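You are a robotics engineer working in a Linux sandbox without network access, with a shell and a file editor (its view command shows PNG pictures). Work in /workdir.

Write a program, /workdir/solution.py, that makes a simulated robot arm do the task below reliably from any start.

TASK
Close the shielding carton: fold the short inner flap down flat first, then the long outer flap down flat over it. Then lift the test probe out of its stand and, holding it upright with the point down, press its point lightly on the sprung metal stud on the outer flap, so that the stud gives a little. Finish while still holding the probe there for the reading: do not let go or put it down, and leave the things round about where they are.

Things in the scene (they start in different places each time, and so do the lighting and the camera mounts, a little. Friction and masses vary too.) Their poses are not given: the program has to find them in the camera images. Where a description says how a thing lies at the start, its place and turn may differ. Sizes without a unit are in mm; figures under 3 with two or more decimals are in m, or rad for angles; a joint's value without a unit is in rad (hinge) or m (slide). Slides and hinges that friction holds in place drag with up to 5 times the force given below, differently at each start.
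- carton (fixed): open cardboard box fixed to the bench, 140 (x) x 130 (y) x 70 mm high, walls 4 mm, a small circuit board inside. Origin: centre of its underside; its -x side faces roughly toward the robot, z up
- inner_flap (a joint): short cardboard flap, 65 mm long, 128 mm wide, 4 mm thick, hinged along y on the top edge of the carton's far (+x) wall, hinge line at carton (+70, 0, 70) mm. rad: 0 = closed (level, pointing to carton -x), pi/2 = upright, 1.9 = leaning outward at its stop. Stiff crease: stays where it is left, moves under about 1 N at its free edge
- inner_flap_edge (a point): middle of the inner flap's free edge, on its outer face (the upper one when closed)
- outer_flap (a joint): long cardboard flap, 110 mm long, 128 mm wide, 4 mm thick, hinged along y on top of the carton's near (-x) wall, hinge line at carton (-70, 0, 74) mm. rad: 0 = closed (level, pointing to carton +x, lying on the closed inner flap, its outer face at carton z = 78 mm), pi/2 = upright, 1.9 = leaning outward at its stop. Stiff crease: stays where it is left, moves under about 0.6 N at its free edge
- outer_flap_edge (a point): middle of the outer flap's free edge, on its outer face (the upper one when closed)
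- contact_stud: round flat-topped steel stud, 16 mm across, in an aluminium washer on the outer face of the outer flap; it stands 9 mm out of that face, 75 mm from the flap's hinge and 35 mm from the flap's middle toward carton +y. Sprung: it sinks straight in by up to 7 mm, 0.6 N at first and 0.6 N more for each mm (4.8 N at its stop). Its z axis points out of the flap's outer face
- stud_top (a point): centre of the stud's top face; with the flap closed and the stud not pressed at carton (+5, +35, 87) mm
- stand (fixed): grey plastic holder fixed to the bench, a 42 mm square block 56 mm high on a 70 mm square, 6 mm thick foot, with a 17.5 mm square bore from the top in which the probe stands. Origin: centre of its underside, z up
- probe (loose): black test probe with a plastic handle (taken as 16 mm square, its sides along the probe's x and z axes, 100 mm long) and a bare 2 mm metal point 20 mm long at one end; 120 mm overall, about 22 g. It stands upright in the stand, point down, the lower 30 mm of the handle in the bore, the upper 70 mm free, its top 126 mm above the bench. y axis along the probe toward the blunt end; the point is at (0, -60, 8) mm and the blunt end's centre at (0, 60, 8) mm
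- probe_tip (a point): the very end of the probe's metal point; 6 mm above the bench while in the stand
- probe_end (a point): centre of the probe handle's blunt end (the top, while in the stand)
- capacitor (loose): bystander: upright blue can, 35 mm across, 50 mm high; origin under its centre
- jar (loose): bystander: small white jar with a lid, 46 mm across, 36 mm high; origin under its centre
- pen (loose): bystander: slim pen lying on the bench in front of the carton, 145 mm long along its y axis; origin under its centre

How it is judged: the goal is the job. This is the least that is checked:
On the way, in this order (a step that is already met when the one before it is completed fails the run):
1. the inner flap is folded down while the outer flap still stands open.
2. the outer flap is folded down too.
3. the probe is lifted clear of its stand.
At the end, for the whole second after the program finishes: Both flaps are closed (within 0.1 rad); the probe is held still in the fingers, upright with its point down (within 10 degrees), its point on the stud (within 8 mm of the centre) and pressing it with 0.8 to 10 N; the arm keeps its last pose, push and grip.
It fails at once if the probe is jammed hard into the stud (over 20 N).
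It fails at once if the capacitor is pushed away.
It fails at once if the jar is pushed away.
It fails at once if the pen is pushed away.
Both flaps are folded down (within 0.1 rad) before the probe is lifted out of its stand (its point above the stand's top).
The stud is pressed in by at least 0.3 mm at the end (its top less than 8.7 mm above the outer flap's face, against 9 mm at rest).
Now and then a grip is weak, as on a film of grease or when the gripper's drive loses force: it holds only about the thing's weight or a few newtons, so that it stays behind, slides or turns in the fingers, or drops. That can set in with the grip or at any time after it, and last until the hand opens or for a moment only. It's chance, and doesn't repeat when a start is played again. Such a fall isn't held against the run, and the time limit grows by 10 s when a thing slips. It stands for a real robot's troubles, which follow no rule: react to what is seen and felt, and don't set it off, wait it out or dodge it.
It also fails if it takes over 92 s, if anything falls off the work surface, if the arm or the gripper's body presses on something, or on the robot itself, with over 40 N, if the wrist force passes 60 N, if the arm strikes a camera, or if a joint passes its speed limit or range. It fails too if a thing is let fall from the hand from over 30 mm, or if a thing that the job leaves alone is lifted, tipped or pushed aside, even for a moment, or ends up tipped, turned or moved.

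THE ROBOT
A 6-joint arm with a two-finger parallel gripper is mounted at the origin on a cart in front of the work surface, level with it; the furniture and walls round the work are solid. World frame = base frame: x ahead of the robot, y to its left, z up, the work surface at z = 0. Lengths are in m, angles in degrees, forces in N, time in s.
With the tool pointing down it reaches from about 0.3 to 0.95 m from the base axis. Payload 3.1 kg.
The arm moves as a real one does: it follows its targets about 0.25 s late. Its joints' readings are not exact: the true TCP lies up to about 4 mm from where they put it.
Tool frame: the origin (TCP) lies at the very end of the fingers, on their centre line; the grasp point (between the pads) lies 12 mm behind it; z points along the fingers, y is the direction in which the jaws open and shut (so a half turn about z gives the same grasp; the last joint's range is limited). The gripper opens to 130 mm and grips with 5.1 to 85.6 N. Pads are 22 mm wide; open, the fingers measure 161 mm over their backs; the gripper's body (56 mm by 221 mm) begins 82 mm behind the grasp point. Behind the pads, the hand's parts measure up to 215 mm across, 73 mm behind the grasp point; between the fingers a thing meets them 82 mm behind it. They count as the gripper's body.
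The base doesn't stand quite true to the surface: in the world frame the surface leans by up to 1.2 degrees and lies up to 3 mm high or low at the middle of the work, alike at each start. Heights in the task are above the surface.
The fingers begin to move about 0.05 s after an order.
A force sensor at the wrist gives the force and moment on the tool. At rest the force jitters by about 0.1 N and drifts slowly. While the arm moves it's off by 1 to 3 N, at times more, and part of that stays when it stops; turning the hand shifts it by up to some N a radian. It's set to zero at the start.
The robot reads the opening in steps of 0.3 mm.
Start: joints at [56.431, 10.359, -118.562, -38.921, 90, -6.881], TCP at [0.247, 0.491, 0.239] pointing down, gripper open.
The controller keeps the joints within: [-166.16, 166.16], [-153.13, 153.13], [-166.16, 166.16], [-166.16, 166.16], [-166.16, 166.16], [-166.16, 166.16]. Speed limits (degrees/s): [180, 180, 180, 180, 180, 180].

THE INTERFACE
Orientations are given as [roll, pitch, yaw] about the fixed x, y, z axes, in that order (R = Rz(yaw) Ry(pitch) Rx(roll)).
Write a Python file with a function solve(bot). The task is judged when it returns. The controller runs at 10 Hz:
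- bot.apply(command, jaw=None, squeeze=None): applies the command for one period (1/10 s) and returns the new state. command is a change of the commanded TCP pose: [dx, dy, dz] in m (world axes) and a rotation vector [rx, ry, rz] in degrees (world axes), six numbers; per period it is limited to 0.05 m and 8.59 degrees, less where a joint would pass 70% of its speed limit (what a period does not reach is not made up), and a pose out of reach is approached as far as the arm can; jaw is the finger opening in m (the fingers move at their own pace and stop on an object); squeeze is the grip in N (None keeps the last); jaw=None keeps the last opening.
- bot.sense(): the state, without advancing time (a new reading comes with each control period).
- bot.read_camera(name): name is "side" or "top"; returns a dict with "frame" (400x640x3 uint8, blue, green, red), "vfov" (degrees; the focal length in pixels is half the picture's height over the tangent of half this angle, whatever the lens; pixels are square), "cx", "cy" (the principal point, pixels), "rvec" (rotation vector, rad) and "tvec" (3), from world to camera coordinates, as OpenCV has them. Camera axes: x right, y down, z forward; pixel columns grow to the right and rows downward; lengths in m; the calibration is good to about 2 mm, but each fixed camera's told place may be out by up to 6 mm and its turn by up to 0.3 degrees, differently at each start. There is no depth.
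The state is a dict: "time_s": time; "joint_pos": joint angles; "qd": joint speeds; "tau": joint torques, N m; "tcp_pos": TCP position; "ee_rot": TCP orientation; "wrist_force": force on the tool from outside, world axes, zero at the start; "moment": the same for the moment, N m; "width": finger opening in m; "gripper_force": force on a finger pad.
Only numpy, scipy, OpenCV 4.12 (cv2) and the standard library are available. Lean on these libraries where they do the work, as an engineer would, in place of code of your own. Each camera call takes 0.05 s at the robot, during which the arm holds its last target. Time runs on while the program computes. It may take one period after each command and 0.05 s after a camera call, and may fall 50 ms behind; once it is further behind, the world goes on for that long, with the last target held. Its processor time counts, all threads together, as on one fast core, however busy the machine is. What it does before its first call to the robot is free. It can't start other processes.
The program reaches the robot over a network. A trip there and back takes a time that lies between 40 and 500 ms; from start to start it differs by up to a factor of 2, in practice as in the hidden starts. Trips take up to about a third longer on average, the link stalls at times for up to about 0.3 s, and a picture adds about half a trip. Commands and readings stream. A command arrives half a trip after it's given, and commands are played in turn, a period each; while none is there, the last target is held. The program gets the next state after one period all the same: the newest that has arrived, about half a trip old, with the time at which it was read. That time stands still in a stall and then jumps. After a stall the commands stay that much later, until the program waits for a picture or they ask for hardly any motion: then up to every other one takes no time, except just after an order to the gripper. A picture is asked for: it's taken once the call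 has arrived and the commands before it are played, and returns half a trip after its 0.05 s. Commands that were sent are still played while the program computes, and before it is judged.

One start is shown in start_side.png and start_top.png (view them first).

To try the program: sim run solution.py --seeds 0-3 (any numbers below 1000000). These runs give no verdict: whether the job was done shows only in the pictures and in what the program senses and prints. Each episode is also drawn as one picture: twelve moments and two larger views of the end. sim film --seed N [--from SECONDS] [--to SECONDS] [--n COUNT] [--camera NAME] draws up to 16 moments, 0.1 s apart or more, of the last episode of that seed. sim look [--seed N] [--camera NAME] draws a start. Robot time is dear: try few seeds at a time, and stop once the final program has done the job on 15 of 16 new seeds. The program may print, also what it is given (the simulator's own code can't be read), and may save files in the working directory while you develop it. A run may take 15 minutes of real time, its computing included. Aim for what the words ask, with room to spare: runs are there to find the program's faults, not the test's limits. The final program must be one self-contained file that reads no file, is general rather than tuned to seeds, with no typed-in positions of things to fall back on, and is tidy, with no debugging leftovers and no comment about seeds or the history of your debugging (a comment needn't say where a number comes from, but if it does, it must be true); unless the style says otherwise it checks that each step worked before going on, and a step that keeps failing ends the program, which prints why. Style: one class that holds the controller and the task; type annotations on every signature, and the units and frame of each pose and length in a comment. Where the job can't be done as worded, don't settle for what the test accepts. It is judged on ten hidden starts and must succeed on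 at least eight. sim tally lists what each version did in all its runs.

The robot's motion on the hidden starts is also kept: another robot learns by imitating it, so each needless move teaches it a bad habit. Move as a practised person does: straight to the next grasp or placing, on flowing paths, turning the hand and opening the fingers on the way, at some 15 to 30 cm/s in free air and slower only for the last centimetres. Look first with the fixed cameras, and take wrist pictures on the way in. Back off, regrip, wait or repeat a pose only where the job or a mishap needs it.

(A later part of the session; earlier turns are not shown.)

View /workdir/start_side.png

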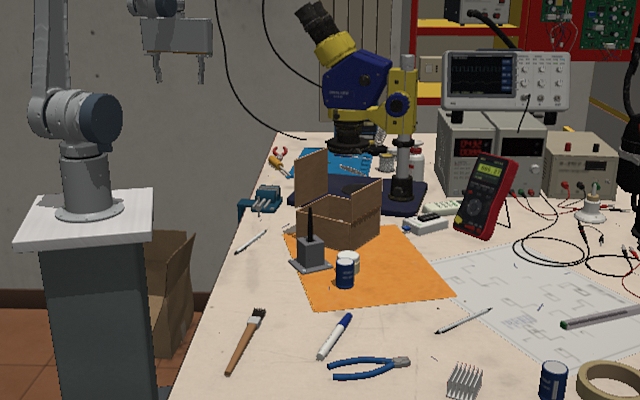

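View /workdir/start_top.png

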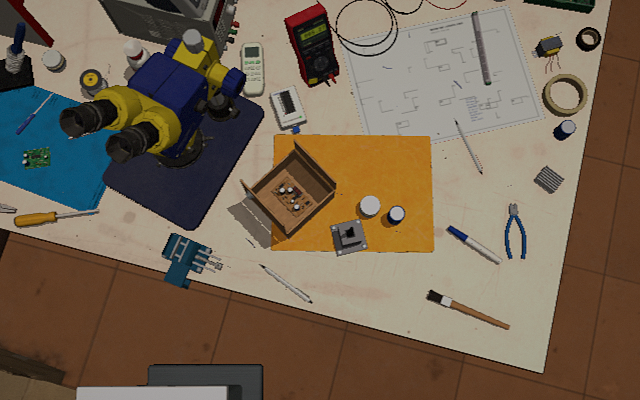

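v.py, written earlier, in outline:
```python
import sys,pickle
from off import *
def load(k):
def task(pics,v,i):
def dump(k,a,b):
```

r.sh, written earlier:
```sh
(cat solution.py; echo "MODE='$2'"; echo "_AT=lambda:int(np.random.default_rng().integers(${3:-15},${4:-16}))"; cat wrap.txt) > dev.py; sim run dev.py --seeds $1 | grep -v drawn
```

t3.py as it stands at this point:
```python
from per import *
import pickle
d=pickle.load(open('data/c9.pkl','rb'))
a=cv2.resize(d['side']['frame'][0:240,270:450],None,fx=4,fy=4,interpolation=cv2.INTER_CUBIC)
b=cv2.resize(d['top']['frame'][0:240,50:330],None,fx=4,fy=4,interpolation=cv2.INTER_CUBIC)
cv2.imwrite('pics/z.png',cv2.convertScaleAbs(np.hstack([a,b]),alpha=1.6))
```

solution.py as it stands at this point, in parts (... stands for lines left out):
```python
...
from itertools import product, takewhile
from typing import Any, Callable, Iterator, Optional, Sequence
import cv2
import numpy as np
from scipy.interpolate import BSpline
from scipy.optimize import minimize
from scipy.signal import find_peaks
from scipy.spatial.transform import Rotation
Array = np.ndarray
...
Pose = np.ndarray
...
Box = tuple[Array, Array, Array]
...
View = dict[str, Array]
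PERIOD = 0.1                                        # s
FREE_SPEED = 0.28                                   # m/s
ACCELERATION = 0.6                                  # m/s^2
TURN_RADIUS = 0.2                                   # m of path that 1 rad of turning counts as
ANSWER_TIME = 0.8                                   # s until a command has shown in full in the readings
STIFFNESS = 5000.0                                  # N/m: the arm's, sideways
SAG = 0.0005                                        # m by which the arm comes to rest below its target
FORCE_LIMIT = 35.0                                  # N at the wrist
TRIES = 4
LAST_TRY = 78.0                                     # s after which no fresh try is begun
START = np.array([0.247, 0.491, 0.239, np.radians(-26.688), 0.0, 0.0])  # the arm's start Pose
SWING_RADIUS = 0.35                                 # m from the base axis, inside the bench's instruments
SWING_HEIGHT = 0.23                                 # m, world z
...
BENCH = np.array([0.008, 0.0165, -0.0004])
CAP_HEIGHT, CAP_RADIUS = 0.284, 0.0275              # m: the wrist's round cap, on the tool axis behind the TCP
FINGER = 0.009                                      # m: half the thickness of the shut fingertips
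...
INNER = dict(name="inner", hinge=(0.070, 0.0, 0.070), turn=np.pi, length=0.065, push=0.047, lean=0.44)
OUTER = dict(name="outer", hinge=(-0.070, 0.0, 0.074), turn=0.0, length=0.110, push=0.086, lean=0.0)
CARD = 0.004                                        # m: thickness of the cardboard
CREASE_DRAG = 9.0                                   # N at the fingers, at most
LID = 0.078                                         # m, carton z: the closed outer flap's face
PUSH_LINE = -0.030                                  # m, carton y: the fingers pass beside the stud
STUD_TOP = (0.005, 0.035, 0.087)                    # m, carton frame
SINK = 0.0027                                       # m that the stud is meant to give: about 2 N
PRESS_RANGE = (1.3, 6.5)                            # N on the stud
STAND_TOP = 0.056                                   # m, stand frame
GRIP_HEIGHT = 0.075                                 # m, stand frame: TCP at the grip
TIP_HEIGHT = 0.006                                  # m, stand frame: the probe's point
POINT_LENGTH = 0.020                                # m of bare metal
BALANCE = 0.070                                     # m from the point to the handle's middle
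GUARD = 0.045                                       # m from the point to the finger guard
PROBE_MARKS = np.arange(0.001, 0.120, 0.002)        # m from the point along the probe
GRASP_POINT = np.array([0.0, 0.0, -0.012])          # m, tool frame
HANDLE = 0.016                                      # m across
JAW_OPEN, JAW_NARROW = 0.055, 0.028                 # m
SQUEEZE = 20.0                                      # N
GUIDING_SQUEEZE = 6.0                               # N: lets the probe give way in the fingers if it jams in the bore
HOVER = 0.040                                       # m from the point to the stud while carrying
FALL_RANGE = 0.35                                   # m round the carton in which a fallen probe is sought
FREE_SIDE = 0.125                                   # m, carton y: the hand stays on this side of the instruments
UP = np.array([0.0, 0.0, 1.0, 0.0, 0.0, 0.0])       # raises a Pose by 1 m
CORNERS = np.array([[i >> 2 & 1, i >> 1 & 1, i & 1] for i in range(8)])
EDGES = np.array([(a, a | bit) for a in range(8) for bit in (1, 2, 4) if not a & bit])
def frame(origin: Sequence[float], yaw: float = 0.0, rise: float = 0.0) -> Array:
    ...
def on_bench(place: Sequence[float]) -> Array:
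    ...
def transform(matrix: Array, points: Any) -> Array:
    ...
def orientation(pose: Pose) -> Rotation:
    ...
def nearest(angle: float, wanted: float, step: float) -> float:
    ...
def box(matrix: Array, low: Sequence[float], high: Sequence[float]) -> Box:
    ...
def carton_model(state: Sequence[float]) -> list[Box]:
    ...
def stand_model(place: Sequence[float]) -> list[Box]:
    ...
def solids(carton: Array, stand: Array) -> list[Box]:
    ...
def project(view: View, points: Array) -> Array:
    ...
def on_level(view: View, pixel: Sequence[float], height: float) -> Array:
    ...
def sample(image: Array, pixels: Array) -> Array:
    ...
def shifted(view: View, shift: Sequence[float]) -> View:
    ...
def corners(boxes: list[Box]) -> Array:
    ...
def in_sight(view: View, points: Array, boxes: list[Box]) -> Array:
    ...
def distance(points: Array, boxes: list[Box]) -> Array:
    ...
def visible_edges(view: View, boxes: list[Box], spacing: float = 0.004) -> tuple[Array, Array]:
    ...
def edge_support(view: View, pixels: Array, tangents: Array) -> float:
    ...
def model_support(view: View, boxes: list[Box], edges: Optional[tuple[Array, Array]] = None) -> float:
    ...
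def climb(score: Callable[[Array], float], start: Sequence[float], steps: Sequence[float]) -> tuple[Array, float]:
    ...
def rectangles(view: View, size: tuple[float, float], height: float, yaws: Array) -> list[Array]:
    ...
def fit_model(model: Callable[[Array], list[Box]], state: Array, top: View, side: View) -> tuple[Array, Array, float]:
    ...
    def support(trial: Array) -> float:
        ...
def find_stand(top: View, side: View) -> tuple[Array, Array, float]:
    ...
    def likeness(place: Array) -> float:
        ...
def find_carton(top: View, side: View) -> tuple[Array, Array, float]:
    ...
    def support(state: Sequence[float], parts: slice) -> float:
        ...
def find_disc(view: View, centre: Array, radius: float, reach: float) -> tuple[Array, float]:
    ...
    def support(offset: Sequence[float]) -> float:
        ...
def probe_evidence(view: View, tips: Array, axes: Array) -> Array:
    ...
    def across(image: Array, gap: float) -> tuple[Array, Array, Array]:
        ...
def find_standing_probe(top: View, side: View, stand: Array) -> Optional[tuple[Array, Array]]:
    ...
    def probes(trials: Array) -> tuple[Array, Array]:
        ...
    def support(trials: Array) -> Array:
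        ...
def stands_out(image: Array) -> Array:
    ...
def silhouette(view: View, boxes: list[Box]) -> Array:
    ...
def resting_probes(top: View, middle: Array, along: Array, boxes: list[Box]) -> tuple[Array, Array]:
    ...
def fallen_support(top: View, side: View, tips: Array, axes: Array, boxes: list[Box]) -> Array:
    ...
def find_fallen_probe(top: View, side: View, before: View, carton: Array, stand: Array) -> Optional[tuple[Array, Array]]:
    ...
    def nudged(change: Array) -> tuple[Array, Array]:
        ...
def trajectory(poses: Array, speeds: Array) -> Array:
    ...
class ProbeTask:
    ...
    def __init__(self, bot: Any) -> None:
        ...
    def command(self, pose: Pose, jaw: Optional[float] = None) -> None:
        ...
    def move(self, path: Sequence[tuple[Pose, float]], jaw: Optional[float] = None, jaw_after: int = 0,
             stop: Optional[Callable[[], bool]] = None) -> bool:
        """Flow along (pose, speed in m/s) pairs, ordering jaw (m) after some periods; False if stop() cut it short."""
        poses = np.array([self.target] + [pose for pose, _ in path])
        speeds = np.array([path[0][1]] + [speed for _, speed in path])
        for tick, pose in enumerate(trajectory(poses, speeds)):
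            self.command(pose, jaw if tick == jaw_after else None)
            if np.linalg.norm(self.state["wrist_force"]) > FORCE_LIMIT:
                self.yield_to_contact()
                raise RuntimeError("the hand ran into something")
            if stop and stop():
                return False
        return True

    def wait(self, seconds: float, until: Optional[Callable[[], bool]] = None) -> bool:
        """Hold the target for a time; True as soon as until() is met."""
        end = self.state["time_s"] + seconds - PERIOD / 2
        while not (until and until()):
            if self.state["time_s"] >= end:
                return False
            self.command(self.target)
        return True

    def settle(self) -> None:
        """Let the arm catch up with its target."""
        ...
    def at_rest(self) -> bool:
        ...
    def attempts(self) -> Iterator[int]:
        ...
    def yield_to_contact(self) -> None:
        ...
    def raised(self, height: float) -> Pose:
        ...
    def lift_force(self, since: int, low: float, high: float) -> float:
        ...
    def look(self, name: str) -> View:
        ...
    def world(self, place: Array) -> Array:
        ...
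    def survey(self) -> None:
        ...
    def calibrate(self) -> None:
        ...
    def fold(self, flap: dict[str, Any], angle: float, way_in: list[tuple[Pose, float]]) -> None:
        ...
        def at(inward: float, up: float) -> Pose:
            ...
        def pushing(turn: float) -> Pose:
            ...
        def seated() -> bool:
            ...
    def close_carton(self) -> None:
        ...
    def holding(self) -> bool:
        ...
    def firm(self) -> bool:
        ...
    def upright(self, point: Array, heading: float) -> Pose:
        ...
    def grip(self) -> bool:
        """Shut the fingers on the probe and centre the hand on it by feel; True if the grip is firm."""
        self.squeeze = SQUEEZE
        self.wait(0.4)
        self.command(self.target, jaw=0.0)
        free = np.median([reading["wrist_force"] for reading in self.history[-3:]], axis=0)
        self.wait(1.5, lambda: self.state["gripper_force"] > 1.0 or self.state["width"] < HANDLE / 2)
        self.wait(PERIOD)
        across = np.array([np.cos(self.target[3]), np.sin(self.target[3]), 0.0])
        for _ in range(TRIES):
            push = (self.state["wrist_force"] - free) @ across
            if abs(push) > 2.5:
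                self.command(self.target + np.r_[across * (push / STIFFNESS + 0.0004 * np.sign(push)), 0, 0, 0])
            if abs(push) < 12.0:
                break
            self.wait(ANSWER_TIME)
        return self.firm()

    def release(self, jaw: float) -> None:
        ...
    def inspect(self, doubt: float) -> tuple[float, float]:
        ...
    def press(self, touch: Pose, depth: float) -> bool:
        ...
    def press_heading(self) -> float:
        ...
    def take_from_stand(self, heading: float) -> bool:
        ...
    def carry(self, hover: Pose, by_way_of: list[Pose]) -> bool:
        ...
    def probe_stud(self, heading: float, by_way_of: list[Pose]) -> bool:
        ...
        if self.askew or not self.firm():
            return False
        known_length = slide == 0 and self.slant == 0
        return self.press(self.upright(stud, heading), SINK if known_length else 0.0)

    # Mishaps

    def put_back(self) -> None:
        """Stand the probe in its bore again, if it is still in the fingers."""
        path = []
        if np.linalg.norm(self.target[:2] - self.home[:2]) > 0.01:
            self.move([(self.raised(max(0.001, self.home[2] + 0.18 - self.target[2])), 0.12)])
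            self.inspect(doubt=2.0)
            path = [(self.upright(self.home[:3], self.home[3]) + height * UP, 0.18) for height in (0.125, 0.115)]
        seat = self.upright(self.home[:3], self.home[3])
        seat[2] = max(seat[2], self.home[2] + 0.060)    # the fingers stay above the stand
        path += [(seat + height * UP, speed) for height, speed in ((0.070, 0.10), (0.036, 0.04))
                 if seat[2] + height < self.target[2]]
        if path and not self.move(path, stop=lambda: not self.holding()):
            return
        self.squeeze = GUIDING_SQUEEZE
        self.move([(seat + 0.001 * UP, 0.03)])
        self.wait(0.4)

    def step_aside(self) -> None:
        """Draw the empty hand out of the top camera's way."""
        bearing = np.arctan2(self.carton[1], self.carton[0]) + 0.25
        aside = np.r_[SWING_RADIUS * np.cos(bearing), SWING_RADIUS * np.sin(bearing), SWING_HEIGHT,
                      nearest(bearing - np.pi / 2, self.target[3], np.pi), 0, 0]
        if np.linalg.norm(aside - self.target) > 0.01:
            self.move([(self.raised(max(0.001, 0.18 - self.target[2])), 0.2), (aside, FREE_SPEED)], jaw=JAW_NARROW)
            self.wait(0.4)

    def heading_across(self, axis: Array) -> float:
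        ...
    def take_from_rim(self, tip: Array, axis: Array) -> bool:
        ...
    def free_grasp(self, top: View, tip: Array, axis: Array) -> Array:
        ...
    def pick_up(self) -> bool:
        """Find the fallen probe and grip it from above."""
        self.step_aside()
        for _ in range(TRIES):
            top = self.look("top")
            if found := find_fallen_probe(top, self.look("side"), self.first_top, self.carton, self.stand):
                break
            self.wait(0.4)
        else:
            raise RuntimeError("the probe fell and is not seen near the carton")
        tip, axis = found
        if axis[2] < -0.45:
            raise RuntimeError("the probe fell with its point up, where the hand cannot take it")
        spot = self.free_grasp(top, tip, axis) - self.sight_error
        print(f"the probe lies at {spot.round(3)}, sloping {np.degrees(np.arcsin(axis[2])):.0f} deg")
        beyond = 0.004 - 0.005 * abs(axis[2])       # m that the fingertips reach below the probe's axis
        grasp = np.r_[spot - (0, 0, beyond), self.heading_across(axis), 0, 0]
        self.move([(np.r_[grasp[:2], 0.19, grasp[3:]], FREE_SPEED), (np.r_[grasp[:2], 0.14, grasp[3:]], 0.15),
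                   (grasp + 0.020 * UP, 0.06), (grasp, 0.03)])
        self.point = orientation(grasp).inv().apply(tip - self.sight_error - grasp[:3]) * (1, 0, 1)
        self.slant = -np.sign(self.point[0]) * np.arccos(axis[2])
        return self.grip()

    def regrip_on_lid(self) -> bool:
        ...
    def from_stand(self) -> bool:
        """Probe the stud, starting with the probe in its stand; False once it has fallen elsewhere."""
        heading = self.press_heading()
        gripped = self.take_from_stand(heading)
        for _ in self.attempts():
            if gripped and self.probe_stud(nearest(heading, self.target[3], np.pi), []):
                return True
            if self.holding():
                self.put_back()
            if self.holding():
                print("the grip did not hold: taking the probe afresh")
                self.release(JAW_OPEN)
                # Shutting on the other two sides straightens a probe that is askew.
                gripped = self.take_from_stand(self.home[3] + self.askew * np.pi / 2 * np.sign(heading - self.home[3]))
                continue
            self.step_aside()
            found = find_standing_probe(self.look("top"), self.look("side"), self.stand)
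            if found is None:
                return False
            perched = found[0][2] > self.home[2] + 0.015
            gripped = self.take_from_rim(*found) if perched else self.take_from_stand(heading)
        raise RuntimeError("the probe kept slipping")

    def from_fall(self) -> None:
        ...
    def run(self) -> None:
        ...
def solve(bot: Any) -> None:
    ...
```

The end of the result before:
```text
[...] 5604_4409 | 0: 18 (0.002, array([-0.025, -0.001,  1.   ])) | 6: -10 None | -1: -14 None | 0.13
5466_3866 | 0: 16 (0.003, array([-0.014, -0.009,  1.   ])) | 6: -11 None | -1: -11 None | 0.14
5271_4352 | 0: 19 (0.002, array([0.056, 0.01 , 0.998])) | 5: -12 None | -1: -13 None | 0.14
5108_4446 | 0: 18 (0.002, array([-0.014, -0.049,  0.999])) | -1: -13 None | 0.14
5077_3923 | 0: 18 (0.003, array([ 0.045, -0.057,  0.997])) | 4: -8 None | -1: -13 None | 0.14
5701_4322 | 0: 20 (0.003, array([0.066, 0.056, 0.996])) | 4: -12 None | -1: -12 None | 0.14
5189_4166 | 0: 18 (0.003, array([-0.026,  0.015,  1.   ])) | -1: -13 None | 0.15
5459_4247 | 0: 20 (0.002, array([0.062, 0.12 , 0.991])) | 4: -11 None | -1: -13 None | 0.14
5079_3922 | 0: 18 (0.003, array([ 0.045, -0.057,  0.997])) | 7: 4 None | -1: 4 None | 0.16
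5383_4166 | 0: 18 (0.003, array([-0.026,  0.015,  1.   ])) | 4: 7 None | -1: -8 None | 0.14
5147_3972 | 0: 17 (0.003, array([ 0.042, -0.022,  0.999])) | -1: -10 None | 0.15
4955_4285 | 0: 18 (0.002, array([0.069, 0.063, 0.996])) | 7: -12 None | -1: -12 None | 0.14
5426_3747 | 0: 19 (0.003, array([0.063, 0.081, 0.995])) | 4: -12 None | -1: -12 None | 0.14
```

```bash
cd /workdir && grep -n "_AT=" dev.py; timeout 3000 bash r.sh 29-30 drop $(grep -o 'integers([0-9]*,[0-9]*' dev.py | tr -d 'a-z(' | tr ',' ' ')
```

```text
885:_AT=lambda:int(np.random.default_rng().integers(14,18))
seed 29: ran (45.06 s, 1.43 s of it while the program computed)
  peaks (forces smoothed over 0.04 s; joint_speed as a share of its limit): {'wrist_N': 10.27, 'joint_speed': 0.38}
  printed:
    carton at [ 0.514 -0.265 -0.641], stand at [ 0.411 -0.4    0.633]
    inner flap closed
    outer flap closed
    EMULATED DROP 16
    the probe has fallen
    the probe lies at [ 0.459 -0.345  0.054], sloping 45 deg
    probe in the fingers: slid +0 mm, turned +0 deg
    -0.0 N on the stud, -0.0 mm down
    0.4 N on the stud, 1.7 mm down
    1.5 N on the stud, 3.5 mm down
    done: the probe is held on the stud
    log 5143_3996 t=43.0
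seed 30: ran (46.08 s, 1.59 s of it while the program computed)
  peaks (forces smoothed over 0.04 s; joint_speed as a share of its limit): {'wrist_N': 12.91, 'joint_speed': 0.34}
  printed:
    carton at [ 0.528 -0.31  -0.589], stand at [ 0.473 -0.456  0.464]
    inner flap closed
    outer flap closed
    EMULATED DROP 15
    the probe has fallen
    the probe lies at [ 0.601 -0.409  0.009], sloping 0 deg
    probe in the fingers: slid +2 mm, turned +0 deg
    0.7 N on the stud, -0.1 mm down
    1.7 N on the stud, 1.7 mm down
    done: the probe is held on the stud
    log 5283_4564 t=44.0
2 run
```

```bash
cd /workdir && timeout 3000 bash r.sh 29-31 drop 12 14
```

```text
seed 29: ran (88.83 s, 1.33 s of it while the program computed)
  peaks (forces smoothed over 0.04 s; joint_speed as a share of its limit): {'wrist_N': 20.59, 'joint_speed': 0.41}
  printed:
    carton at [ 0.514 -0.265 -0.641], stand at [ 0.411 -0.4    0.633]
    inner flap closed
    outer flap closed
    EMULATED DROP 13
    the probe is perched on the stand, leaning 31 deg
    probe in the fingers: slid +46 mm, turned -18 deg
    the grip did not hold: taking the probe afresh
    the probe has fallen
    the probe lies at [ 0.478 -0.367  0.005], sloping 1 deg
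    probe in the fingers: slid -8 mm, turned +0 deg
    0.1 N on the stud, -0.0 mm down
    0.1 N on the stud, 1.8 mm down
    -0.1 N on the stud, 3.6 mm down
    -0.2 N on the stud, 5.4 mm down
    probe in the fingers: slid +0 mm, turned +0 deg
    -0.1 N on the stud, -0.0 mm down
    0.0 N on the stud, 1.8 mm down
    0.0 N on the stud, 3.6 mm down
    0.0 N on the stud, 5.4 mm down
    stopped: the fallen probe could not be held on the stud
    log 5143_3996 t=86.7
seed 30: ran (33.29 s, 0.87 s of it while the program computed)
  peaks (forces smoothed over 0.04 s; joint_speed as a share of its limit): {'wrist_N': 12.87, 'joint_speed': 0.43}
  printed:
    carton at [ 0.528 -0.31  -0.589], stand at [ 0.473 -0.456  0.464]
    inner flap closed
    outer flap closed
    EMULATED DROP 12
    the probe is perched on the stand, leaning 23 deg
    probe in the fingers: slid +4 mm, turned +0 deg
    4.7 N on the stud, 2.2 mm down
    done: the probe is held on the stud
    log 5283_4564 t=31.2
seed 31: ran (71.11 s, 0.94 s of it while the program computed)
  peaks (forces smoothed over 0.04 s; joint_speed as a share of its limit): {'wrist_N': 16.59, 'joint_speed': 0.41}
  printed:
    carton at [ 0.543 -0.232 -0.695], stand at [ 0.458 -0.382  0.418]
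    inner flap closed
    outer flap closed
    EMULATED DROP 12
    the probe is perched on the stand, leaning 23 deg
    probe in the fingers: slid +0 mm, turned +0 deg
    the grip did not hold: taking the probe afresh
    probe in the fingers: slid -32 mm, turned +0 deg
    probe in the fingers: slid +0 mm, turned +0 deg
    the grip did not hold: taking the probe afresh
    probe in the fingers: slid -16 mm, turned +0 deg
    probe in the fingers: slid +0 mm, turned +0 deg
    the grip did not hold: taking the probe afresh
    probe in the fingers: slid -30 mm, turned +0 deg
    probe in the fingers: slid +0 mm, turned +0 deg
    the grip did not hold: taking the probe afresh
    stopped: the probe kept slipping
    log 5433_3818 t=69.0
3 run
```

```bash
cd /workdir && python3 - <<'E'
from v import *
R=[]
for k in('5143_3996','5433_3818'):
    L,pics,v=load(k);r=[]
    for i,(n,d,s,j) in enumerate(pics):
        if i<3: continue
        t,w=task(pics,v,i)
        X=s['tcp_pos']-[0,0,.035] if s['width']<.02 and s['width']>.01 else np.r_[t.stand[:2],.08]
        im=crop(w,d,X,45,3);cv2.putText(im,'%s %.1f'%(n,s['time_s']),(3,15),0,.5,(0,0,255),1);r.append(im)
    r+= [r[0]*0]*(14-len(r))
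    R+=[np.hstack(r[:7]),np.hstack(r[7:14])]
cv2.imwrite('pics/z.png',cv2.convertScaleAbs(np.vstack(R),alpha=1.3))
dump('5433_3818',22,40)
E
```

View /workdir/pics/z.png

```text
22.09 [ 367.8 -186.3  225.7] [352.9 -91.3 228.7] [ 0.  -1.5  0.1] 55.1 0.0 
22.18 [ 371.7 -209.7  224.7] [ 355.6 -106.9  228.2] [ 0.8 -2.   0.6] 55.1 0.0 
22.30 [ 375.6 -233.   223.5] [ 358.5 -131.3  226.5] [ 0.1 -2.5  0.5] 55.1 0.0 
22.42 [ 379.5 -256.   222.3] [ 361.7 -155.   224.4] [ 0.7 -2.2  0.4] 55.1 0.0 
22.49 [ 383.3 -278.8  220.9] [ 364.6 -171.5  223.8] [-0.1 -2.2  0.7] 55.1 0.0 
22.61 [ 387.1 -301.3  219.4] [ 369.2 -197.9  222.7] [ 0.  -1.7  0.4] 55.1 0.0 
22.71 [ 390.9 -323.5  217.7] [ 373.1 -220.8  221.7] [ 0.8 -1.  -0.3] 55.1 0.0 
22.79 [ 394.7 -345.2  215.7] [ 376.4 -239.9  220.8] [ 0.1 -1.4  0.6] 55.1 0.0 
22.90 [ 398.4 -366.4  213.3] [ 381.2 -265.3  220.2] [ 0.2 -2.   0.9] 55.1 0.0 
23.01 [ 402.1 -386.8  210.4] [ 385.2 -289.7  218.5] [-0.7 -1.7  0.1] 55.1 0.0 
23.11 [ 405.4 -404.2  207. ] [ 389.  -312.   216.7] [-0.5 -1.5 -0.1] 55.1 0.0 
23.21 [ 407.8 -416.5  203.3] [ 392.7 -333.9  214.7] [-0.  -1.4  0.8] 55.1 0.0 
23.31 [ 409.5 -423.4  199.2] [ 396.4 -355.2  212.3] [-0.2 -1.2 -0.3] 55.1 0.0 
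23.40 [ 410.2 -424.3  194.7] [ 399.5 -373.7  209.8] [-0.7 -2.5  0.7] 55.1 0.0 
23.51 [ 411.7 -422.9  185.8] [ 402.6 -392.6  206.3] [ 0.2 -2.   0.3] 55.1 0.0 
23.61 [ 414.4 -420.3  173. ] [ 404.3 -406.5  202.6] [-0.1 -2.4  1.1] 55.1 0.0 
23.69 [ 417.1 -417.7  161.8] [ 405.2 -414.4  199.3] [ 0.5 -2.1  0.4] 55.1 0.0 
23.81 [ 419.6 -415.3  152. ] [ 407.6 -419.   193.1] [-1.3 -1.9  1.1] 55.1 0.0 
23.90 [ 421.9 -413.   143.4] [ 410.3 -420.8  186.6] [-0.4 -1.8  0.5] 55.1 0.0 
23.98 [ 424.  -411.   135.7] [ 413.  -421.4  179.5] [-0.9 -2.   1.2] 55.1 0.0 
24.11 [ 426.  -409.1  128.6] [ 416.3 -418.7  166.2] [-0.4 -1.7  1. ] 55.1 0.0 
24.21 [ 427.9 -407.3  122.2] [ 419.  -416.3  156.4] [-0.7 -1.8  0.6] 55.1 0.0 
24.29 [ 429.6 -405.6  116.2] [ 421.  -414.5  148.9] [ 0.1 -1.6  0.8] 55.1 0.0 
24.38 [ 431.2 -404.1  110.7] [ 422.8 -412.6  141.9] [-0.4 -1.8  1.1] 55.1 0.0 
24.51 [ 432.7 -402.6  105.5] [ 425.4 -409.8  131.7] [-1.  -1.4  0.2] 55.1 0.0 
24.61 [ 434.2 -401.2  100.8] [ 427.2 -407.9  124.8] [-0.7 -1.4  0.9] 55.1 0.0 
24.71 [ 434.9 -400.5   98.2] [ 428.9 -406.2  118.6] [-0.2 -1.5  0.6] 55.1 0.0 
24.81 [ 434.9 -400.5   98.2] [ 430.5 -404.5  112.8] [-0.8 -1.8  0.8] 55.1 0.0 
24.91 [ 434.9 -400.5   98.2] [ 432.  -403.   107.7] [-0.3 -1.7  0.4] 55.1 0.0 
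25.00 [ 434.9 -400.5   98.2] [ 433.2 -401.8  103.6] [-0.1 -2.1  0.7] 55.1 0.0 
25.11 [ 434.9 -400.5   98.2] [ 434.1 -400.9  100.4] [-0.4 -1.6  0.4] 55.1 0.0 
25.21 [ 434.9 -400.5   98.2] [ 434.5 -400.5   99. ] [-0.7 -1.6  0.5] 55.1 0.0 0.0
25.29 [ 434.9 -400.5   98.2] [ 434.7 -400.3   98.5] [-0.5 -1.7  0.8] 55.1 0.0 
25.41 [ 434.9 -400.5   98.2] [ 434.9 -400.2   98.1] [-0.7 -1.7  0.7] 50.1 0.0 
25.50 [ 434.9 -400.5   98.2] [ 434.9 -400.2   97.9] [-0.5 -1.6  0.7] 27.1 0.0 
25.61 [ 434.9 -400.5   98.2] [ 434.9 -400.2   97.9] [-0.9 -1.6  1.3] 19.7 20.0 
25.69 [ 434.9 -400.5   98.2] [ 435.  -400.2   97.9] [-1.  -1.4  1.2] 19.7 20.0 
25.81 [ 434.9 -400.5  100.7] [ 435.1 -400.3   98. ] [-0.5 -1.8  2.3] 16.3 19.8 
25.88 [ 434.9 -400.5  108. ] [ 435.1 -400.3   98. ] [-0.7 -1.8  2.2] 16.3 19.8 
26.00 [ 434.9 -400.5  118.8] [ 435.1 -400.3   98. ] [-0.6 -1.8  2.2] 16.3 19.8 
26.10 [ 434.9 -400.5  129.6] [ 435.1 -400.3   98. ] [-0.6 -2.   2.4] 16.3 19.8 
26.21 [ 434.9 -400.5  140.5] [ 434.4 -399.2   99.4] [ 0.6 -3.4  0.6] 16.3 19.8 
26.30 [ 434.9 -400.5  151.4] [ 433.8 -398.   103.8] [-0.6 -0.8 -0.6] 16.3 19.8 
26.40 [ 434.9 -400.5  162.2] [ 434.3 -398.8  112.9] [-0.8 -1.5  0.6] 16.3 19.8 
26.51 [ 434.9 -400.5  173. ] [ 434.8 -399.6  124.2] [-0.3 -2.   0.3] 16.3 19.8 
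26.57 [ 434.9 -400.5  180.3] [ 434.9 -399.8  131.4] [-0.5 -1.8 -0.2] 16.3 19.8 
26.71 [ 434.9 -400.5  182.8] [ 435.  -399.9  145.5] [-1.  -1.3  0.6] 16.3 19.8 
26.77 [ 434.9 -400.5  182.8] [ 435.  -399.9  152.7] [-0.4 -1.4  0.4] 16.3 19.8 
26.91 [ 434.9 -400.5  182.8] [ 435.1 -400.   166.1] [-0.8 -1.3  1.1] 16.3 19.8 
27.01 [ 434.9 -400.5  182.8] [ 435.1 -400.1  173.7] [-0.1 -1.6  0.8] 16.3 19.8 
27.11 [ 434.9 -400.5  182.8] [ 435.1 -400.   178. ] [-0.7 -1.2  0.7] 16.3 19.8  side
27.60 [ 435.3 -400.1  183.2] [ 435.  -399.9  182.1] [-0.5 -1.9  0.3] 16.3 19.8 
27.68 [ 436.2 -399.   184.2] [ 435.  -399.9  182.2] [-0.5 -1.8  0.3] 16.3 19.8 
27.79 [ 437.8 -397.3  185.9] [ 434.9 -400.   182.2] [-0.6 -1.9  0.2] 16.3 19.8 
27.90 [ 439.8 -395.   188. ] [ 434.9 -400.   182.5] [-1.  -1.7 -0.4] 16.3 19.8 
27.99 [ 441.8 -392.8  189.9] [ 435.8 -400.9  184. ] [-0.3 -2.   0.8] 16.3 19.8 
28.10 [ 443.9 -390.6  191.6] [ 435.4 -400.8  184.6] [-1.8 -3.   0.4] 16.3 19.8 
28.19 [ 445.7 -388.5  192.9] [ 436.9 -399.1  185.8] [-0.6 -1.5  1.1] 16.3 19.8 
28.30 [ 447.  -387.1  193.1] [ 438.8 -396.8  187.4] [ 0.  -1.5  0.7] 16.3 19.8 
28.40 [ 447.6 -386.5  192.3] [ 440.8 -393.8  188.7] [ 0.1 -1.7  0.4] 16.3 19.8 
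28.50 [ 447.6 -386.4  189.1] [ 443.2 -389.6  189.1] [ 1.1  0.3 -0.1] 16.3 19.8 
28.60 [ 447.6 -386.4  180.5] [ 445.  -388.3  190.6] [ 0.8 -1.2  0.5] 16.3 19.8 
28.70 [ 447.6 -386.4  167.1] [ 446.3 -387.   191.4] [ 1.3 -1.1  0.3] 16.3 19.8 
28.78 [ 447.6 -386.4  154.4] [ 447.1 -386.5  191.9] [ 0.5 -1.2  0.7] 16.3 19.8 
28.88 [ 447.6 -386.4  143.6] [ 447.7 -386.   188.3] [ 0.4 -0.8 -0.6] 16.3 19.8 
29.00 [ 447.6 -386.4  134.6] [ 449.3 -386.7  180.1] [ 0.7 -1.8  0.5] 16.3 19.8 
29.07 [ 447.6 -386.4  126.9] [ 448.7 -386.5  172.5] [ 0.5 -1.5 -0.6] 16.3 19.8 
29.19 [ 447.6 -386.4  120.4] [ 448.5 -386.3  158.6] [ 0.8 -1.8 -0.7] 16.3 19.8 
29.30 [ 447.6 -386.4  115. ] [ 448.4 -386.3  147.5] [ 0.7 -1.4 -0.1] 16.3 19.8 
29.39 [ 447.6 -386.4  110.4] [ 448.2 -386.3  138.9] [ 0.8 -1.9 -0.8] 16.3 19.8 
29.49 [ 447.6 -386.4  107.8] [ 448.  -386.2  130.7] [ 0.8 -1.8 -0.1] 16.3 19.8 
29.59 [ 447.6 -386.4  105.8] [ 447.9 -386.1  123.6] [ 1.  -1.2 -0.8] 16.3 19.8 
29.71 [ 447.6 -386.4  103. ] [ 447.8 -386.1  116.8] [ 0.5 -1.4 -0.3] 16.6 5.8 
29.79 [ 447.6 -386.4  100.2] [ 447.7 -386.   113.1] [ 0.3 -1.7 -0.5] 16.6 6.0 
29.89 [ 447.6 -386.4   97.3] [ 447.7 -386.1  109.6] [ 0.7 -1.7 -0.1] 16.6 6.0 
29.98 [ 447.6 -386.4   94.5] [ 447.7 -386.1  107.2] [ 0.6 -1.5 -0.7] 16.6 6.0 
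30.07 [ 447.6 -386.4   91.7] [ 447.7 -386.1  104.6] [ 0.4 -1.3  0.8] 16.6 6.0 
30.20 [ 447.6 -386.4   88.9] [ 448.2 -388.6  103.3] [-0.7 -1.6 10.8] 16.6 6.0 
30.30 [ 447.6 -386.4   86.1] [ 447.9 -389.4  100.8] [-0.1 -2.5  9.9] 16.3 6.0 
30.40 [ 447.6 -386.4   83.3] [ 447.7 -389.8   98.2] [ 0.1 -1.5 10.4] 16.3 6.0 
30.50 [ 447.6 -386.4   80.5] [ 448.  -389.6   95.5] [-0.5 -2.  11. ] 16.3 6.0 
30.60 [ 447.6 -386.4   77.7] [ 448.3 -389.5   92.8] [-0.3 -2.1 10.9] 16.3 6.0 
30.70 [ 447.6 -386.4   74.9] [ 448.3 -389.5   90.1] [-0.3 -1.6 10.8] 16.3 6.0 
30.80 [ 447.6 -386.4   72.8] [ 448.5 -389.4   87.4] [ 0.1 -1.5 11.1] 16.3 6.0 
30.91 [ 447.6 -386.4   72.8] [ 448.6 -389.4   84.4] [-0.7 -1.9 11. ] 16.3 6.0 
30.93 [ 447.6 -386.4   72.8] [ 448.6 -389.4   83.7] [-0.1 -2.  11.2] 16.3 6.0 
31.10 [ 447.6 -386.4   72.8] [ 448.7 -389.4   79.3] [ 0.4 -2.4 10.8] 16.3 6.0 
31.21 [ 447.6 -386.4   72.8] [ 448.7 -389.4   77.4] [ 0.5 -2.3 11. ] 16.3 6.0 
31.31 [ 447.6 -386.4   72.8] [ 448.7 -389.4   76.5] [ 0.5 -2.3 11.1] 16.3 6.0 0.055
31.40 [ 447.6 -386.4   72.8] [ 448.8 -389.4   76.1] [ 0.7 -2.  11. ] 16.3 6.0 
31.50 [ 447.6 -386.4   72.8] [ 448.8 -389.4   75.9] [ 0.5 -2.4 11. ] 16.3 6.0 
31.60 [ 447.6 -386.4   72.8] [ 448.1 -386.8   73.3] [-0.1 -1.4  0.1] 34.9 0.0 
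31.70 [ 447.6 -386.4   72.8] [ 448.  -386.3   72.7] [ 0.5 -1.4 -0. ] 52.4 0.0 
31.77 [ 447.6 -386.4   71.8] [ 447.9 -386.2   72.5] [ 0.6 -1.6 -0. ] 54.3 0.0 
31.91 [ 447.6 -386.4   71.8] [ 447.8 -386.1   72.3] [ 0.8 -1.7  0. ] 54.8 0.0 
31.98 [ 447.6 -386.4   71.8] [ 447.7 -386.    72.3] [ 0.5 -1.5  0. ] 55.1 0.0 
32.10 [ 447.6 -386.4   71.8] [ 447.7 -386.    72.2] [ 0.9 -1.6  0.3] 55.1 0.0 
32.20 [ 447.6 -386.4   71.8] [ 447.6 -385.9   71.7] [ 1.  -1.5 -0.1] 55.1 0.0 
32.29 [ 447.6 -386.4   71.8] [ 447.4 -385.7   71.3] [ 0.7 -1.2  0.2] 55.1 0.0 0.0
32.39 [ 447.6 -386.4   71.8] [ 447.3 -385.6   71.1] [ 1.  -1.7 -0.2] 55.1 0.0 
32.48 [ 447.6 -386.4   71.8] [ 447.3 -385.5   71. ] [ 0.6 -1.5  0.1] 55.1 0.0 
32.60 [ 447.6 -386.4   71.8] [ 447.4 -385.7   71.1] [ 0.6 -1.5 -0.2] 36.6 0.1 
32.70 [ 447.6 -386.4   71.8] [ 447.5 -386.1   71.4] [ 1.5 -2.9  0.6] 16.3 19.8 
32.77 [ 447.6 -386.4   71.8] [ 447.5 -386.    71.4] [ 1.1 -2.3 -0.1] 16.3 19.8 
32.91 [ 447.6 -386.4   74.7] [ 447.5 -386.    71.3] [ 1.1 -2.7  0.4] 16.3 19.8 
33.00 [ 447.6 -386.4   79.7] [ 447.5 -386.    71.3] [ 1.1 -2.3 -0. ] 16.3 19.8 
33.10 [ 447.6 -386.4   84.9] [ 447.5 -386.    71.3] [ 1.4 -2.5  0.1] 16.3 19.8 
33.17 [ 447.6 -386.4   90.5] [ 447.5 -386.    71.3] [ 1.4 -2.4  0. ] 16.3 19.8 
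33.29 [ 447.6 -386.4   96.5] [ 447.3 -386.    71.8] [ 2.5 -4.  -0.9] 16.3 19.8 
33.40 [ 447.6 -386.4  103.4] [ 446.3 -386.1   74.9] [ 2.2 -4.4 -1.1] 16.3 19.8 
33.50 [ 447.6 -386.4  111.6] [ 446.  -385.    78.8] [ 0.4 -1.7 -0.4] 16.3 19.8 
33.59 [ 447.6 -386.4  122.2] [ 446.8 -385.1   84. ] [ 0.8 -1.5 -0.5] 16.3 19.8 
33.71 [ 447.6 -386.4  135.7] [ 447.1 -385.7   91.1] [ 0.4 -1.8 -0.4] 16.3 19.8 
33.80 [ 447.6 -386.4  152.3] [ 447.7 -385.4   97.3] [ 0.6 -1.5 -0.7] 16.3 19.8 
33.90 [ 447.6 -386.4  166.3] [ 448.  -385.4  104.8] [ 0.8 -2.  -0.8] 16.3 19.8 
33.98 [ 448.3 -385.3  175.1] [ 448.1 -385.5  112.4] [ 0.6 -1.6 -0.2] 16.3 19.8 
34.07 [ 452.3 -379.1  182.7] [ 448.1 -385.6  121.4] [ 1.2 -1.7 -0.9] 16.3 19.8 
34.20 [ 460.  -367.2  189. ] [ 448.3 -385.8  139.1] [ 0.6 -2.  -0.2] 16.3 19.8 
34.30 [ 470.9 -350.2  193.5] [ 448.4 -385.9  152.6] [ 0.6 -1.4 -0.1] 16.3 19.8 
34.40 [ 483.6 -330.5  196.4] [ 448.4 -385.4  164.1] [ 0.1 -2.1 -0. ] 16.3 19.8 
34.49 [ 496.6 -310.2  197.8] [ 449.5 -383.   172.8] [ 0.5 -1.9  0.1] 16.3 19.8 
34.60 [ 509.8 -289.7  198.4] [ 454.8 -374.8  181.2] [ 0.4 -1.6  1. ] 16.3 19.8 
34.69 [ 523.1 -268.9  198.4] [ 462.7 -362.9  186.8] [-0.3 -2.3 -0. ] 16.3 19.8 
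34.81 [ 535.9 -249.1  197.9] [ 475.4 -343.8  191.9] [-0.4 -2.2  0. ] 16.3 19.8 
34.89 [ 545.9 -233.5  197.2] [ 485.4 -328.5  194.3] [ 0.2 -1.   0. ] 16.3 19.8 
34.98 [ 553.  -222.4  196.6] [ 497.2 -310.3  196. ] [ 0.1 -1.3 -0.8] 16.3 19.8 
35.10 [ 556.6 -216.8  196.3] [ 513.5 -284.9  197.2] [ 1.2 -1.7 -0. ] 16.3 19.8 
35.20 [ 558.8 -213.4  196.1] [ 526.  -265.5  198.8] [ 0.6 -1.  -0.5] 16.3 19.8 
35.30 [ 558.8 -213.4  196.1] [ 537.  -247.9  199. ] [ 0.3 -0.4 -0.9] 16.3 19.8 
35.40 [ 558.8 -213.4  196.1] [ 545.7 -233.9  198.5] [ 0.2  0.1 -0.7] 16.3 19.8 
35.50 [ 558.8 -213.4  196.1] [ 551.5 -224.4  197.5] [ 0.4 -0.2  0.3] 16.3 19.8 
35.59 [ 558.8 -213.4  196.1] [ 554.9 -219.   196.7] [ 0.1 -0.2 -0.6] 16.3 19.8 
35.70 [ 558.8 -213.4  196.1] [ 557.1 -215.6  196.1] [-0.  -0.4 -0.1] 16.3 19.8  side
36.17 [ 558.8 -213.4  197.1] [ 558.7 -213.1  195.6] [ 0.2 -0.3 -0.4] 16.3 19.8  side
36.59 [ 556.7 -216.6  196.5] [ 558.8 -212.9  195.6] [-0.  -0.5 -0.4] 16.3 19.8 
36.68 [ 553.3 -221.9  195.5] [ 558.8 -212.9  195.6] [ 0.1 -0.6 -0.3] 16.3 19.8 
36.79 [ 546.7 -232.2  193.5] [ 558.8 -212.9  195.6] [ 0.1 -0.6 -0.4] 16.3 19.8 
36.88 [ 538.4 -245.1  191. ] [ 558.6 -213.3  195.6] [ 0.5  0.3 -0.3] 16.3 19.8 
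36.97 [ 530.1 -258.   188.5] [ 557.7 -215.7  195.9] [ 0.7  0.3 -0.2] 16.3 19.8 
37.10 [ 521.8 -271.   186. ] [ 553.  -223.3  194.9] [ 0.7 -0.1 -0.1] 16.3 19.8 
37.18 [ 513.4 -284.   183.5] [ 548.  -230.8  193.4] [ 0.5 -0.2  0.2] 16.3 19.8 
37.29 [ 505.1 -296.9  180.9] [ 540.3 -242.7  191.1] [-0.3 -0.9 -0.2] 16.3 19.8 
37.38 [ 496.8 -309.9  178.3] [ 533.2 -253.7  189.3] [-0.1 -0.7 -0.2] 16.3 19.8 
37.48 [ 488.5 -322.8  175.6] [ 525.7 -265.5  187.7] [ 0.8 -0.4 -0.7] 16.3 19.8 
37.58 [ 480.2 -335.8  172.9] [ 518.7 -276.7  186. ] [ 0.9 -1.  -0.3] 16.3 19.8 
37.69 [ 471.8 -348.7  170.1] [ 509.2 -291.2  182.5] [ 0.7 -0.3 -1.3] 16.3 19.8 
37.79 [ 463.5 -361.6  167.1] [ 501.  -303.9  179.5] [ 0.8 -0.7 -0.4] 16.3 19.8 
37.89 [ 455.7 -373.7  164.1] [ 492.7 -316.7  176.6] [ 0.5 -0.4 -0.2] 16.3 19.8 
37.99 [ 450.4 -382.   161.6] [ 484.4 -329.6  173.8] [ 0.5 -0.9  0.4] 16.3 19.8 
38.08 [ 447.8 -386.1  159.9] [ 476.8 -341.4  171.1] [ 0.5 -0.7  0.4] 16.3 19.8 
38.18 [ 447.6 -386.4  157.2] [ 468.7 -354.1  168.2] [ 0.6 -1.3 -1. ] 16.3 19.8 
38.27 [ 447.6 -386.4  149.2] [ 461.8 -364.7  165.6] [ 0.9 -1.3 -0.7] 16.3 19.8 
38.38 [ 447.6 -386.4  136.9] [ 454.5 -375.4  162.8] [ 1.  -2.  -0.3] 16.3 19.8 
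38.49 [ 447.6 -386.4  126.7] [ 449.6 -382.6  160.2] [ 0.6 -1.8  0.1] 16.3 19.8 
38.58 [ 447.6 -386.4  118.5] [ 448.8 -384.3  157.2] [ 0.1 -1.6 -0. ] 16.3 19.8 
38.69 [ 447.6 -386.4  111.7] [ 448.7 -384.8  149.4] [ 0.5 -1.8 -0.1] 16.3 19.8 
38.78 [ 447.6 -386.4  106.1] [ 449.6 -383.9  141. ] [ 0.8 -1.8 -0.3] 16.3 19.8 
38.90 [ 447.6 -386.4  101.4] [ 448.9 -384.6  130.2] [ 0.8 -1.7  0.3] 16.3 19.8 
38.98 [ 447.6 -386.4   98.8] [ 448.5 -385.1  123.2] [ 0.8 -1.5 -0.4] 16.3 19.8 
39.09 [ 447.6 -386.4   96.8] [ 448.1 -385.5  115.3] [ 0.8 -1.5 -0.3] 16.3 19.8 
39.20 [ 447.6 -386.4   94. ] [ 447.9 -385.8  108.7] [ 0.5 -1.2 -0.9] 16.3 19.8 
39.28 [ 447.6 -386.4   91.2] [ 447.8 -385.9  104.7] [ 0.7 -1.9 -0.6] 16.6 5.9 
39.39 [ 447.6 -386.4   88.3] [ 447.7 -386.   100.8] [-0.  -1.4 -0.3] 16.6 5.9 
39.46 [ 447.6 -386.4   85.5] [ 447.7 -386.    98.8] [ 0.6 -1.6 -0.4] 16.6 5.9 
39.60 [ 447.6 -386.4   82.7] [ 447.7 -386.1   94.7] [ 0.8 -1.6 -0. ] 16.6 5.9 
39.69 [ 447.6 -386.4   79.9] [ 447.7 -386.    92.1] [ 0.5 -1.8  0.2] 16.6 5.9 
39.77 [ 447.6 -386.4   77.1] [ 447.3 -386.7   90. ] [-0.2 -1.9  0.6] 16.3 6.0 
39.86 [ 447.6 -386.4   74.3] [ 447.1 -386.5   87.3] [ 0.6 -1.7 -0.5] 16.3 6.0 
39.99 [ 447.6 -386.4   71.5] [ 447.3 -386.3   83.5] [ 0.5 -1.8 -0.3] 16.3 6.0
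```

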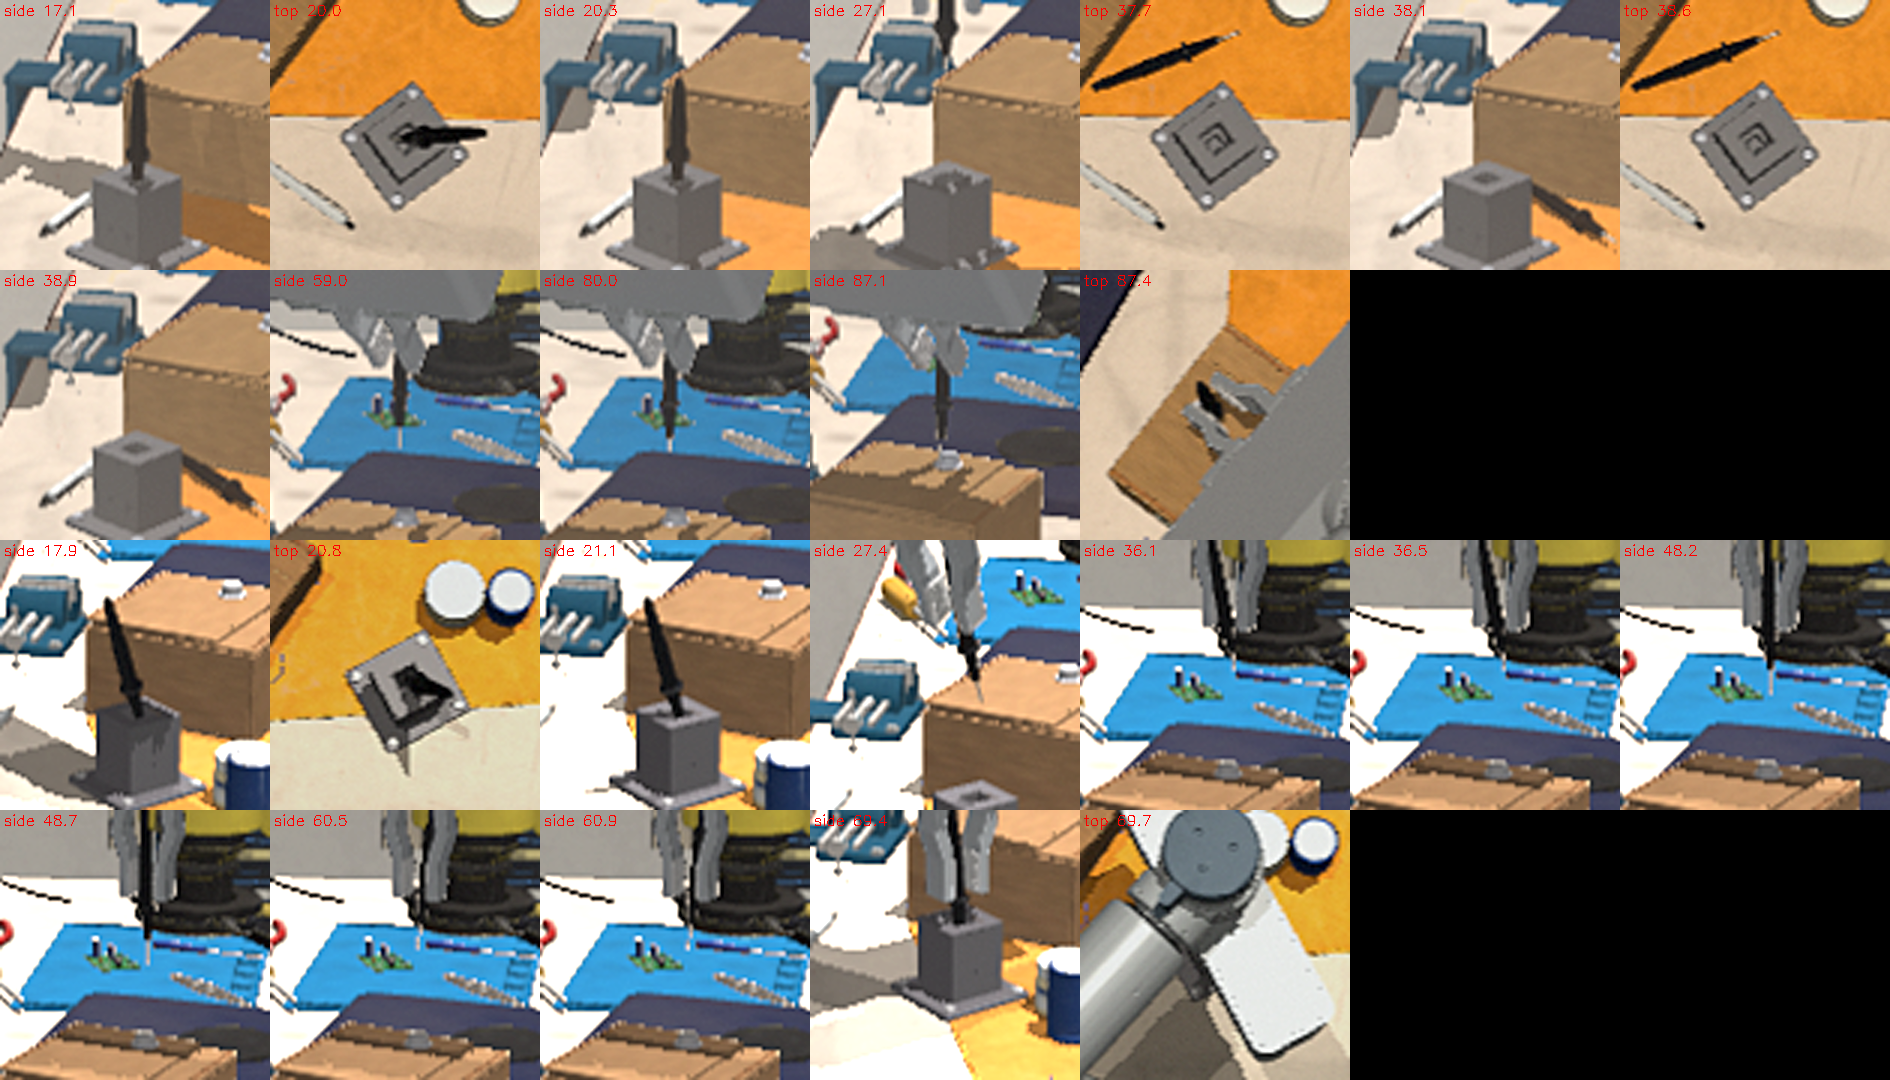

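```bash
cd /workdir && python3 - <<'E'
s=open('solution.py').read()
def rep(a,b):
    global s
    assert s.count(a)==1,a
    s=s.replace(a,b)
rep('''            self.wait(ANSWER_TIME)
        return self.firm()
''','''            self.wait(ANSWER_TIME)
        return self.wait(0.5, self.firm)
''')
rep('''    def put_back(self) -> None:
        """Stand the probe in its bore again, if it is still in the fingers."""''','''    def put_back(self) -> bool:
        """Stand the probe in its bore again; False if it is lost on the way or catches on the rim."""''')
rep('''            return
        self.squeeze = GUIDING_SQUEEZE
        self.move([(seat + 0.001 * UP, 0.03)])
        self.wait(0.4)
''','''            return False
        self.squeeze, since = GUIDING_SQUEEZE, len(self.history) - 1
        self.move([(seat + 0.001 * UP, 0.03)])
        self.wait(0.4)
        drag = self.lift_force(since, seat[2] + 0.012, seat[2] + 0.025) - self.history[since]["wrist_force"][2]
        return self.holding() and not 4.0 < drag < np.inf
''')
rep('''            if self.holding():
                self.put_back()
            if self.holding():
                print("the grip did not hold: taking the probe afresh")
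                self.release(JAW_OPEN)
''','''            seated = self.holding() and self.put_back()
            if self.holding():
                self.release(JAW_OPEN)
            if seated:
                print("the grip did not hold: taking the probe afresh")
''')
rep('''            self.move([(self.raised(max(0.001, 0.18 - self.target[2])), 0.2), (aside, FREE_SPEED)], jaw=JAW_NARROW)
''','''            self.move([(self.raised(0.09 if self.target[2] < 0.11 else 0.02), 0.15),
                       (self.raised(max(0.03, 0.21 - self.target[2])), 0.2), (aside, FREE_SPEED)], jaw=JAW_OPEN, jaw_after=9)
''') if 0 else None
rep('''self.move([(self.raised(max(0.001, 0.18 - self.target[2])), 0.2), (aside, FREE_SPEED)], jaw=JAW_NARROW)
''','''rise = max(0.001, 0.21 - self.target[2])
            self.move([(self.raised(0.8 * rise), 0.2), (self.raised(rise), 0.2), (aside, FREE_SPEED)])
''')
rep('''                   (grasp + 0.020 * UP, 0.06), (grasp, 0.03)])
        self.point = orientation(grasp)''','''                   (grasp + 0.020 * UP, 0.06), (grasp, 0.03)], jaw=JAW_NARROW)
        self.point = orientation(grasp)''')
open('solution.py','w').write(s)
E
timeout 3000 bash r.sh 31 drop 12 13;timeout 3000 bash r.sh 32 weak 14 20; timeout 3000 bash r.sh 33 drop 12 14
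```

```text
seed 31: ran (50.62 s, 0.97 s of it while the program computed)
  peaks (forces smoothed over 0.04 s; joint_speed as a share of its limit): {'wrist_N': 16.6, 'joint_speed': 0.36}
  printed:
    carton at [ 0.543 -0.232 -0.695], stand at [ 0.458 -0.382  0.418]
    inner flap closed
    outer flap closed
    EMULATED DROP 12
    the probe is perched on the stand, leaning 22 deg
    probe in the fingers: slid +4 mm, turned +0 deg
    the probe is perched on the stand, leaning 21 deg
    probe in the fingers: slid +2 mm, turned +0 deg
    7.7 N on the stud, 0.1 mm down
    9.0 N on the stud, 0.3 mm down
    1.9 N on the stud, -1.8 mm down
    done: the probe is held on the stud
    log 5433_3818 t=48.6
1 run
seed 32: ran (29.2 s, 0.64 s of it while the program computed)
  peaks (forces smoothed over 0.04 s; joint_speed as a share of its limit): {'wrist_N': 8.45, 'joint_speed': 0.32}
  printed:
    carton at [ 0.504 -0.281 -0.553], stand at [ 0.452 -0.425  0.961]
    inner flap closed
    outer flap closed
    probe in the fingers: slid +2 mm, turned +0 deg
    the grip did not hold: taking the probe afresh
    probe in the fingers: slid +0 mm, turned +0 deg
    1.6 N on the stud, 2.6 mm down
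    done: the probe is held on the stud
    log 5040_4253 t=27.0
1 run
seed 33: ran (32.11 s, 0.8 s of it while the program computed)
  peaks (forces smoothed over 0.04 s; joint_speed as a share of its limit): {'wrist_N': 15.21, 'joint_speed': 0.36}
  printed:
    carton at [ 0.578 -0.26  -0.586], stand at [ 0.509 -0.41   0.83 ]
    inner flap closed
    outer flap closed
    EMULATED DROP 12
    probe in the fingers: slid +0 mm, turned +0 deg
    1.7 N on the stud, 2.6 mm down
    done: the probe is held on the stud
    log 5779_4103 t=29.9
1 run
```

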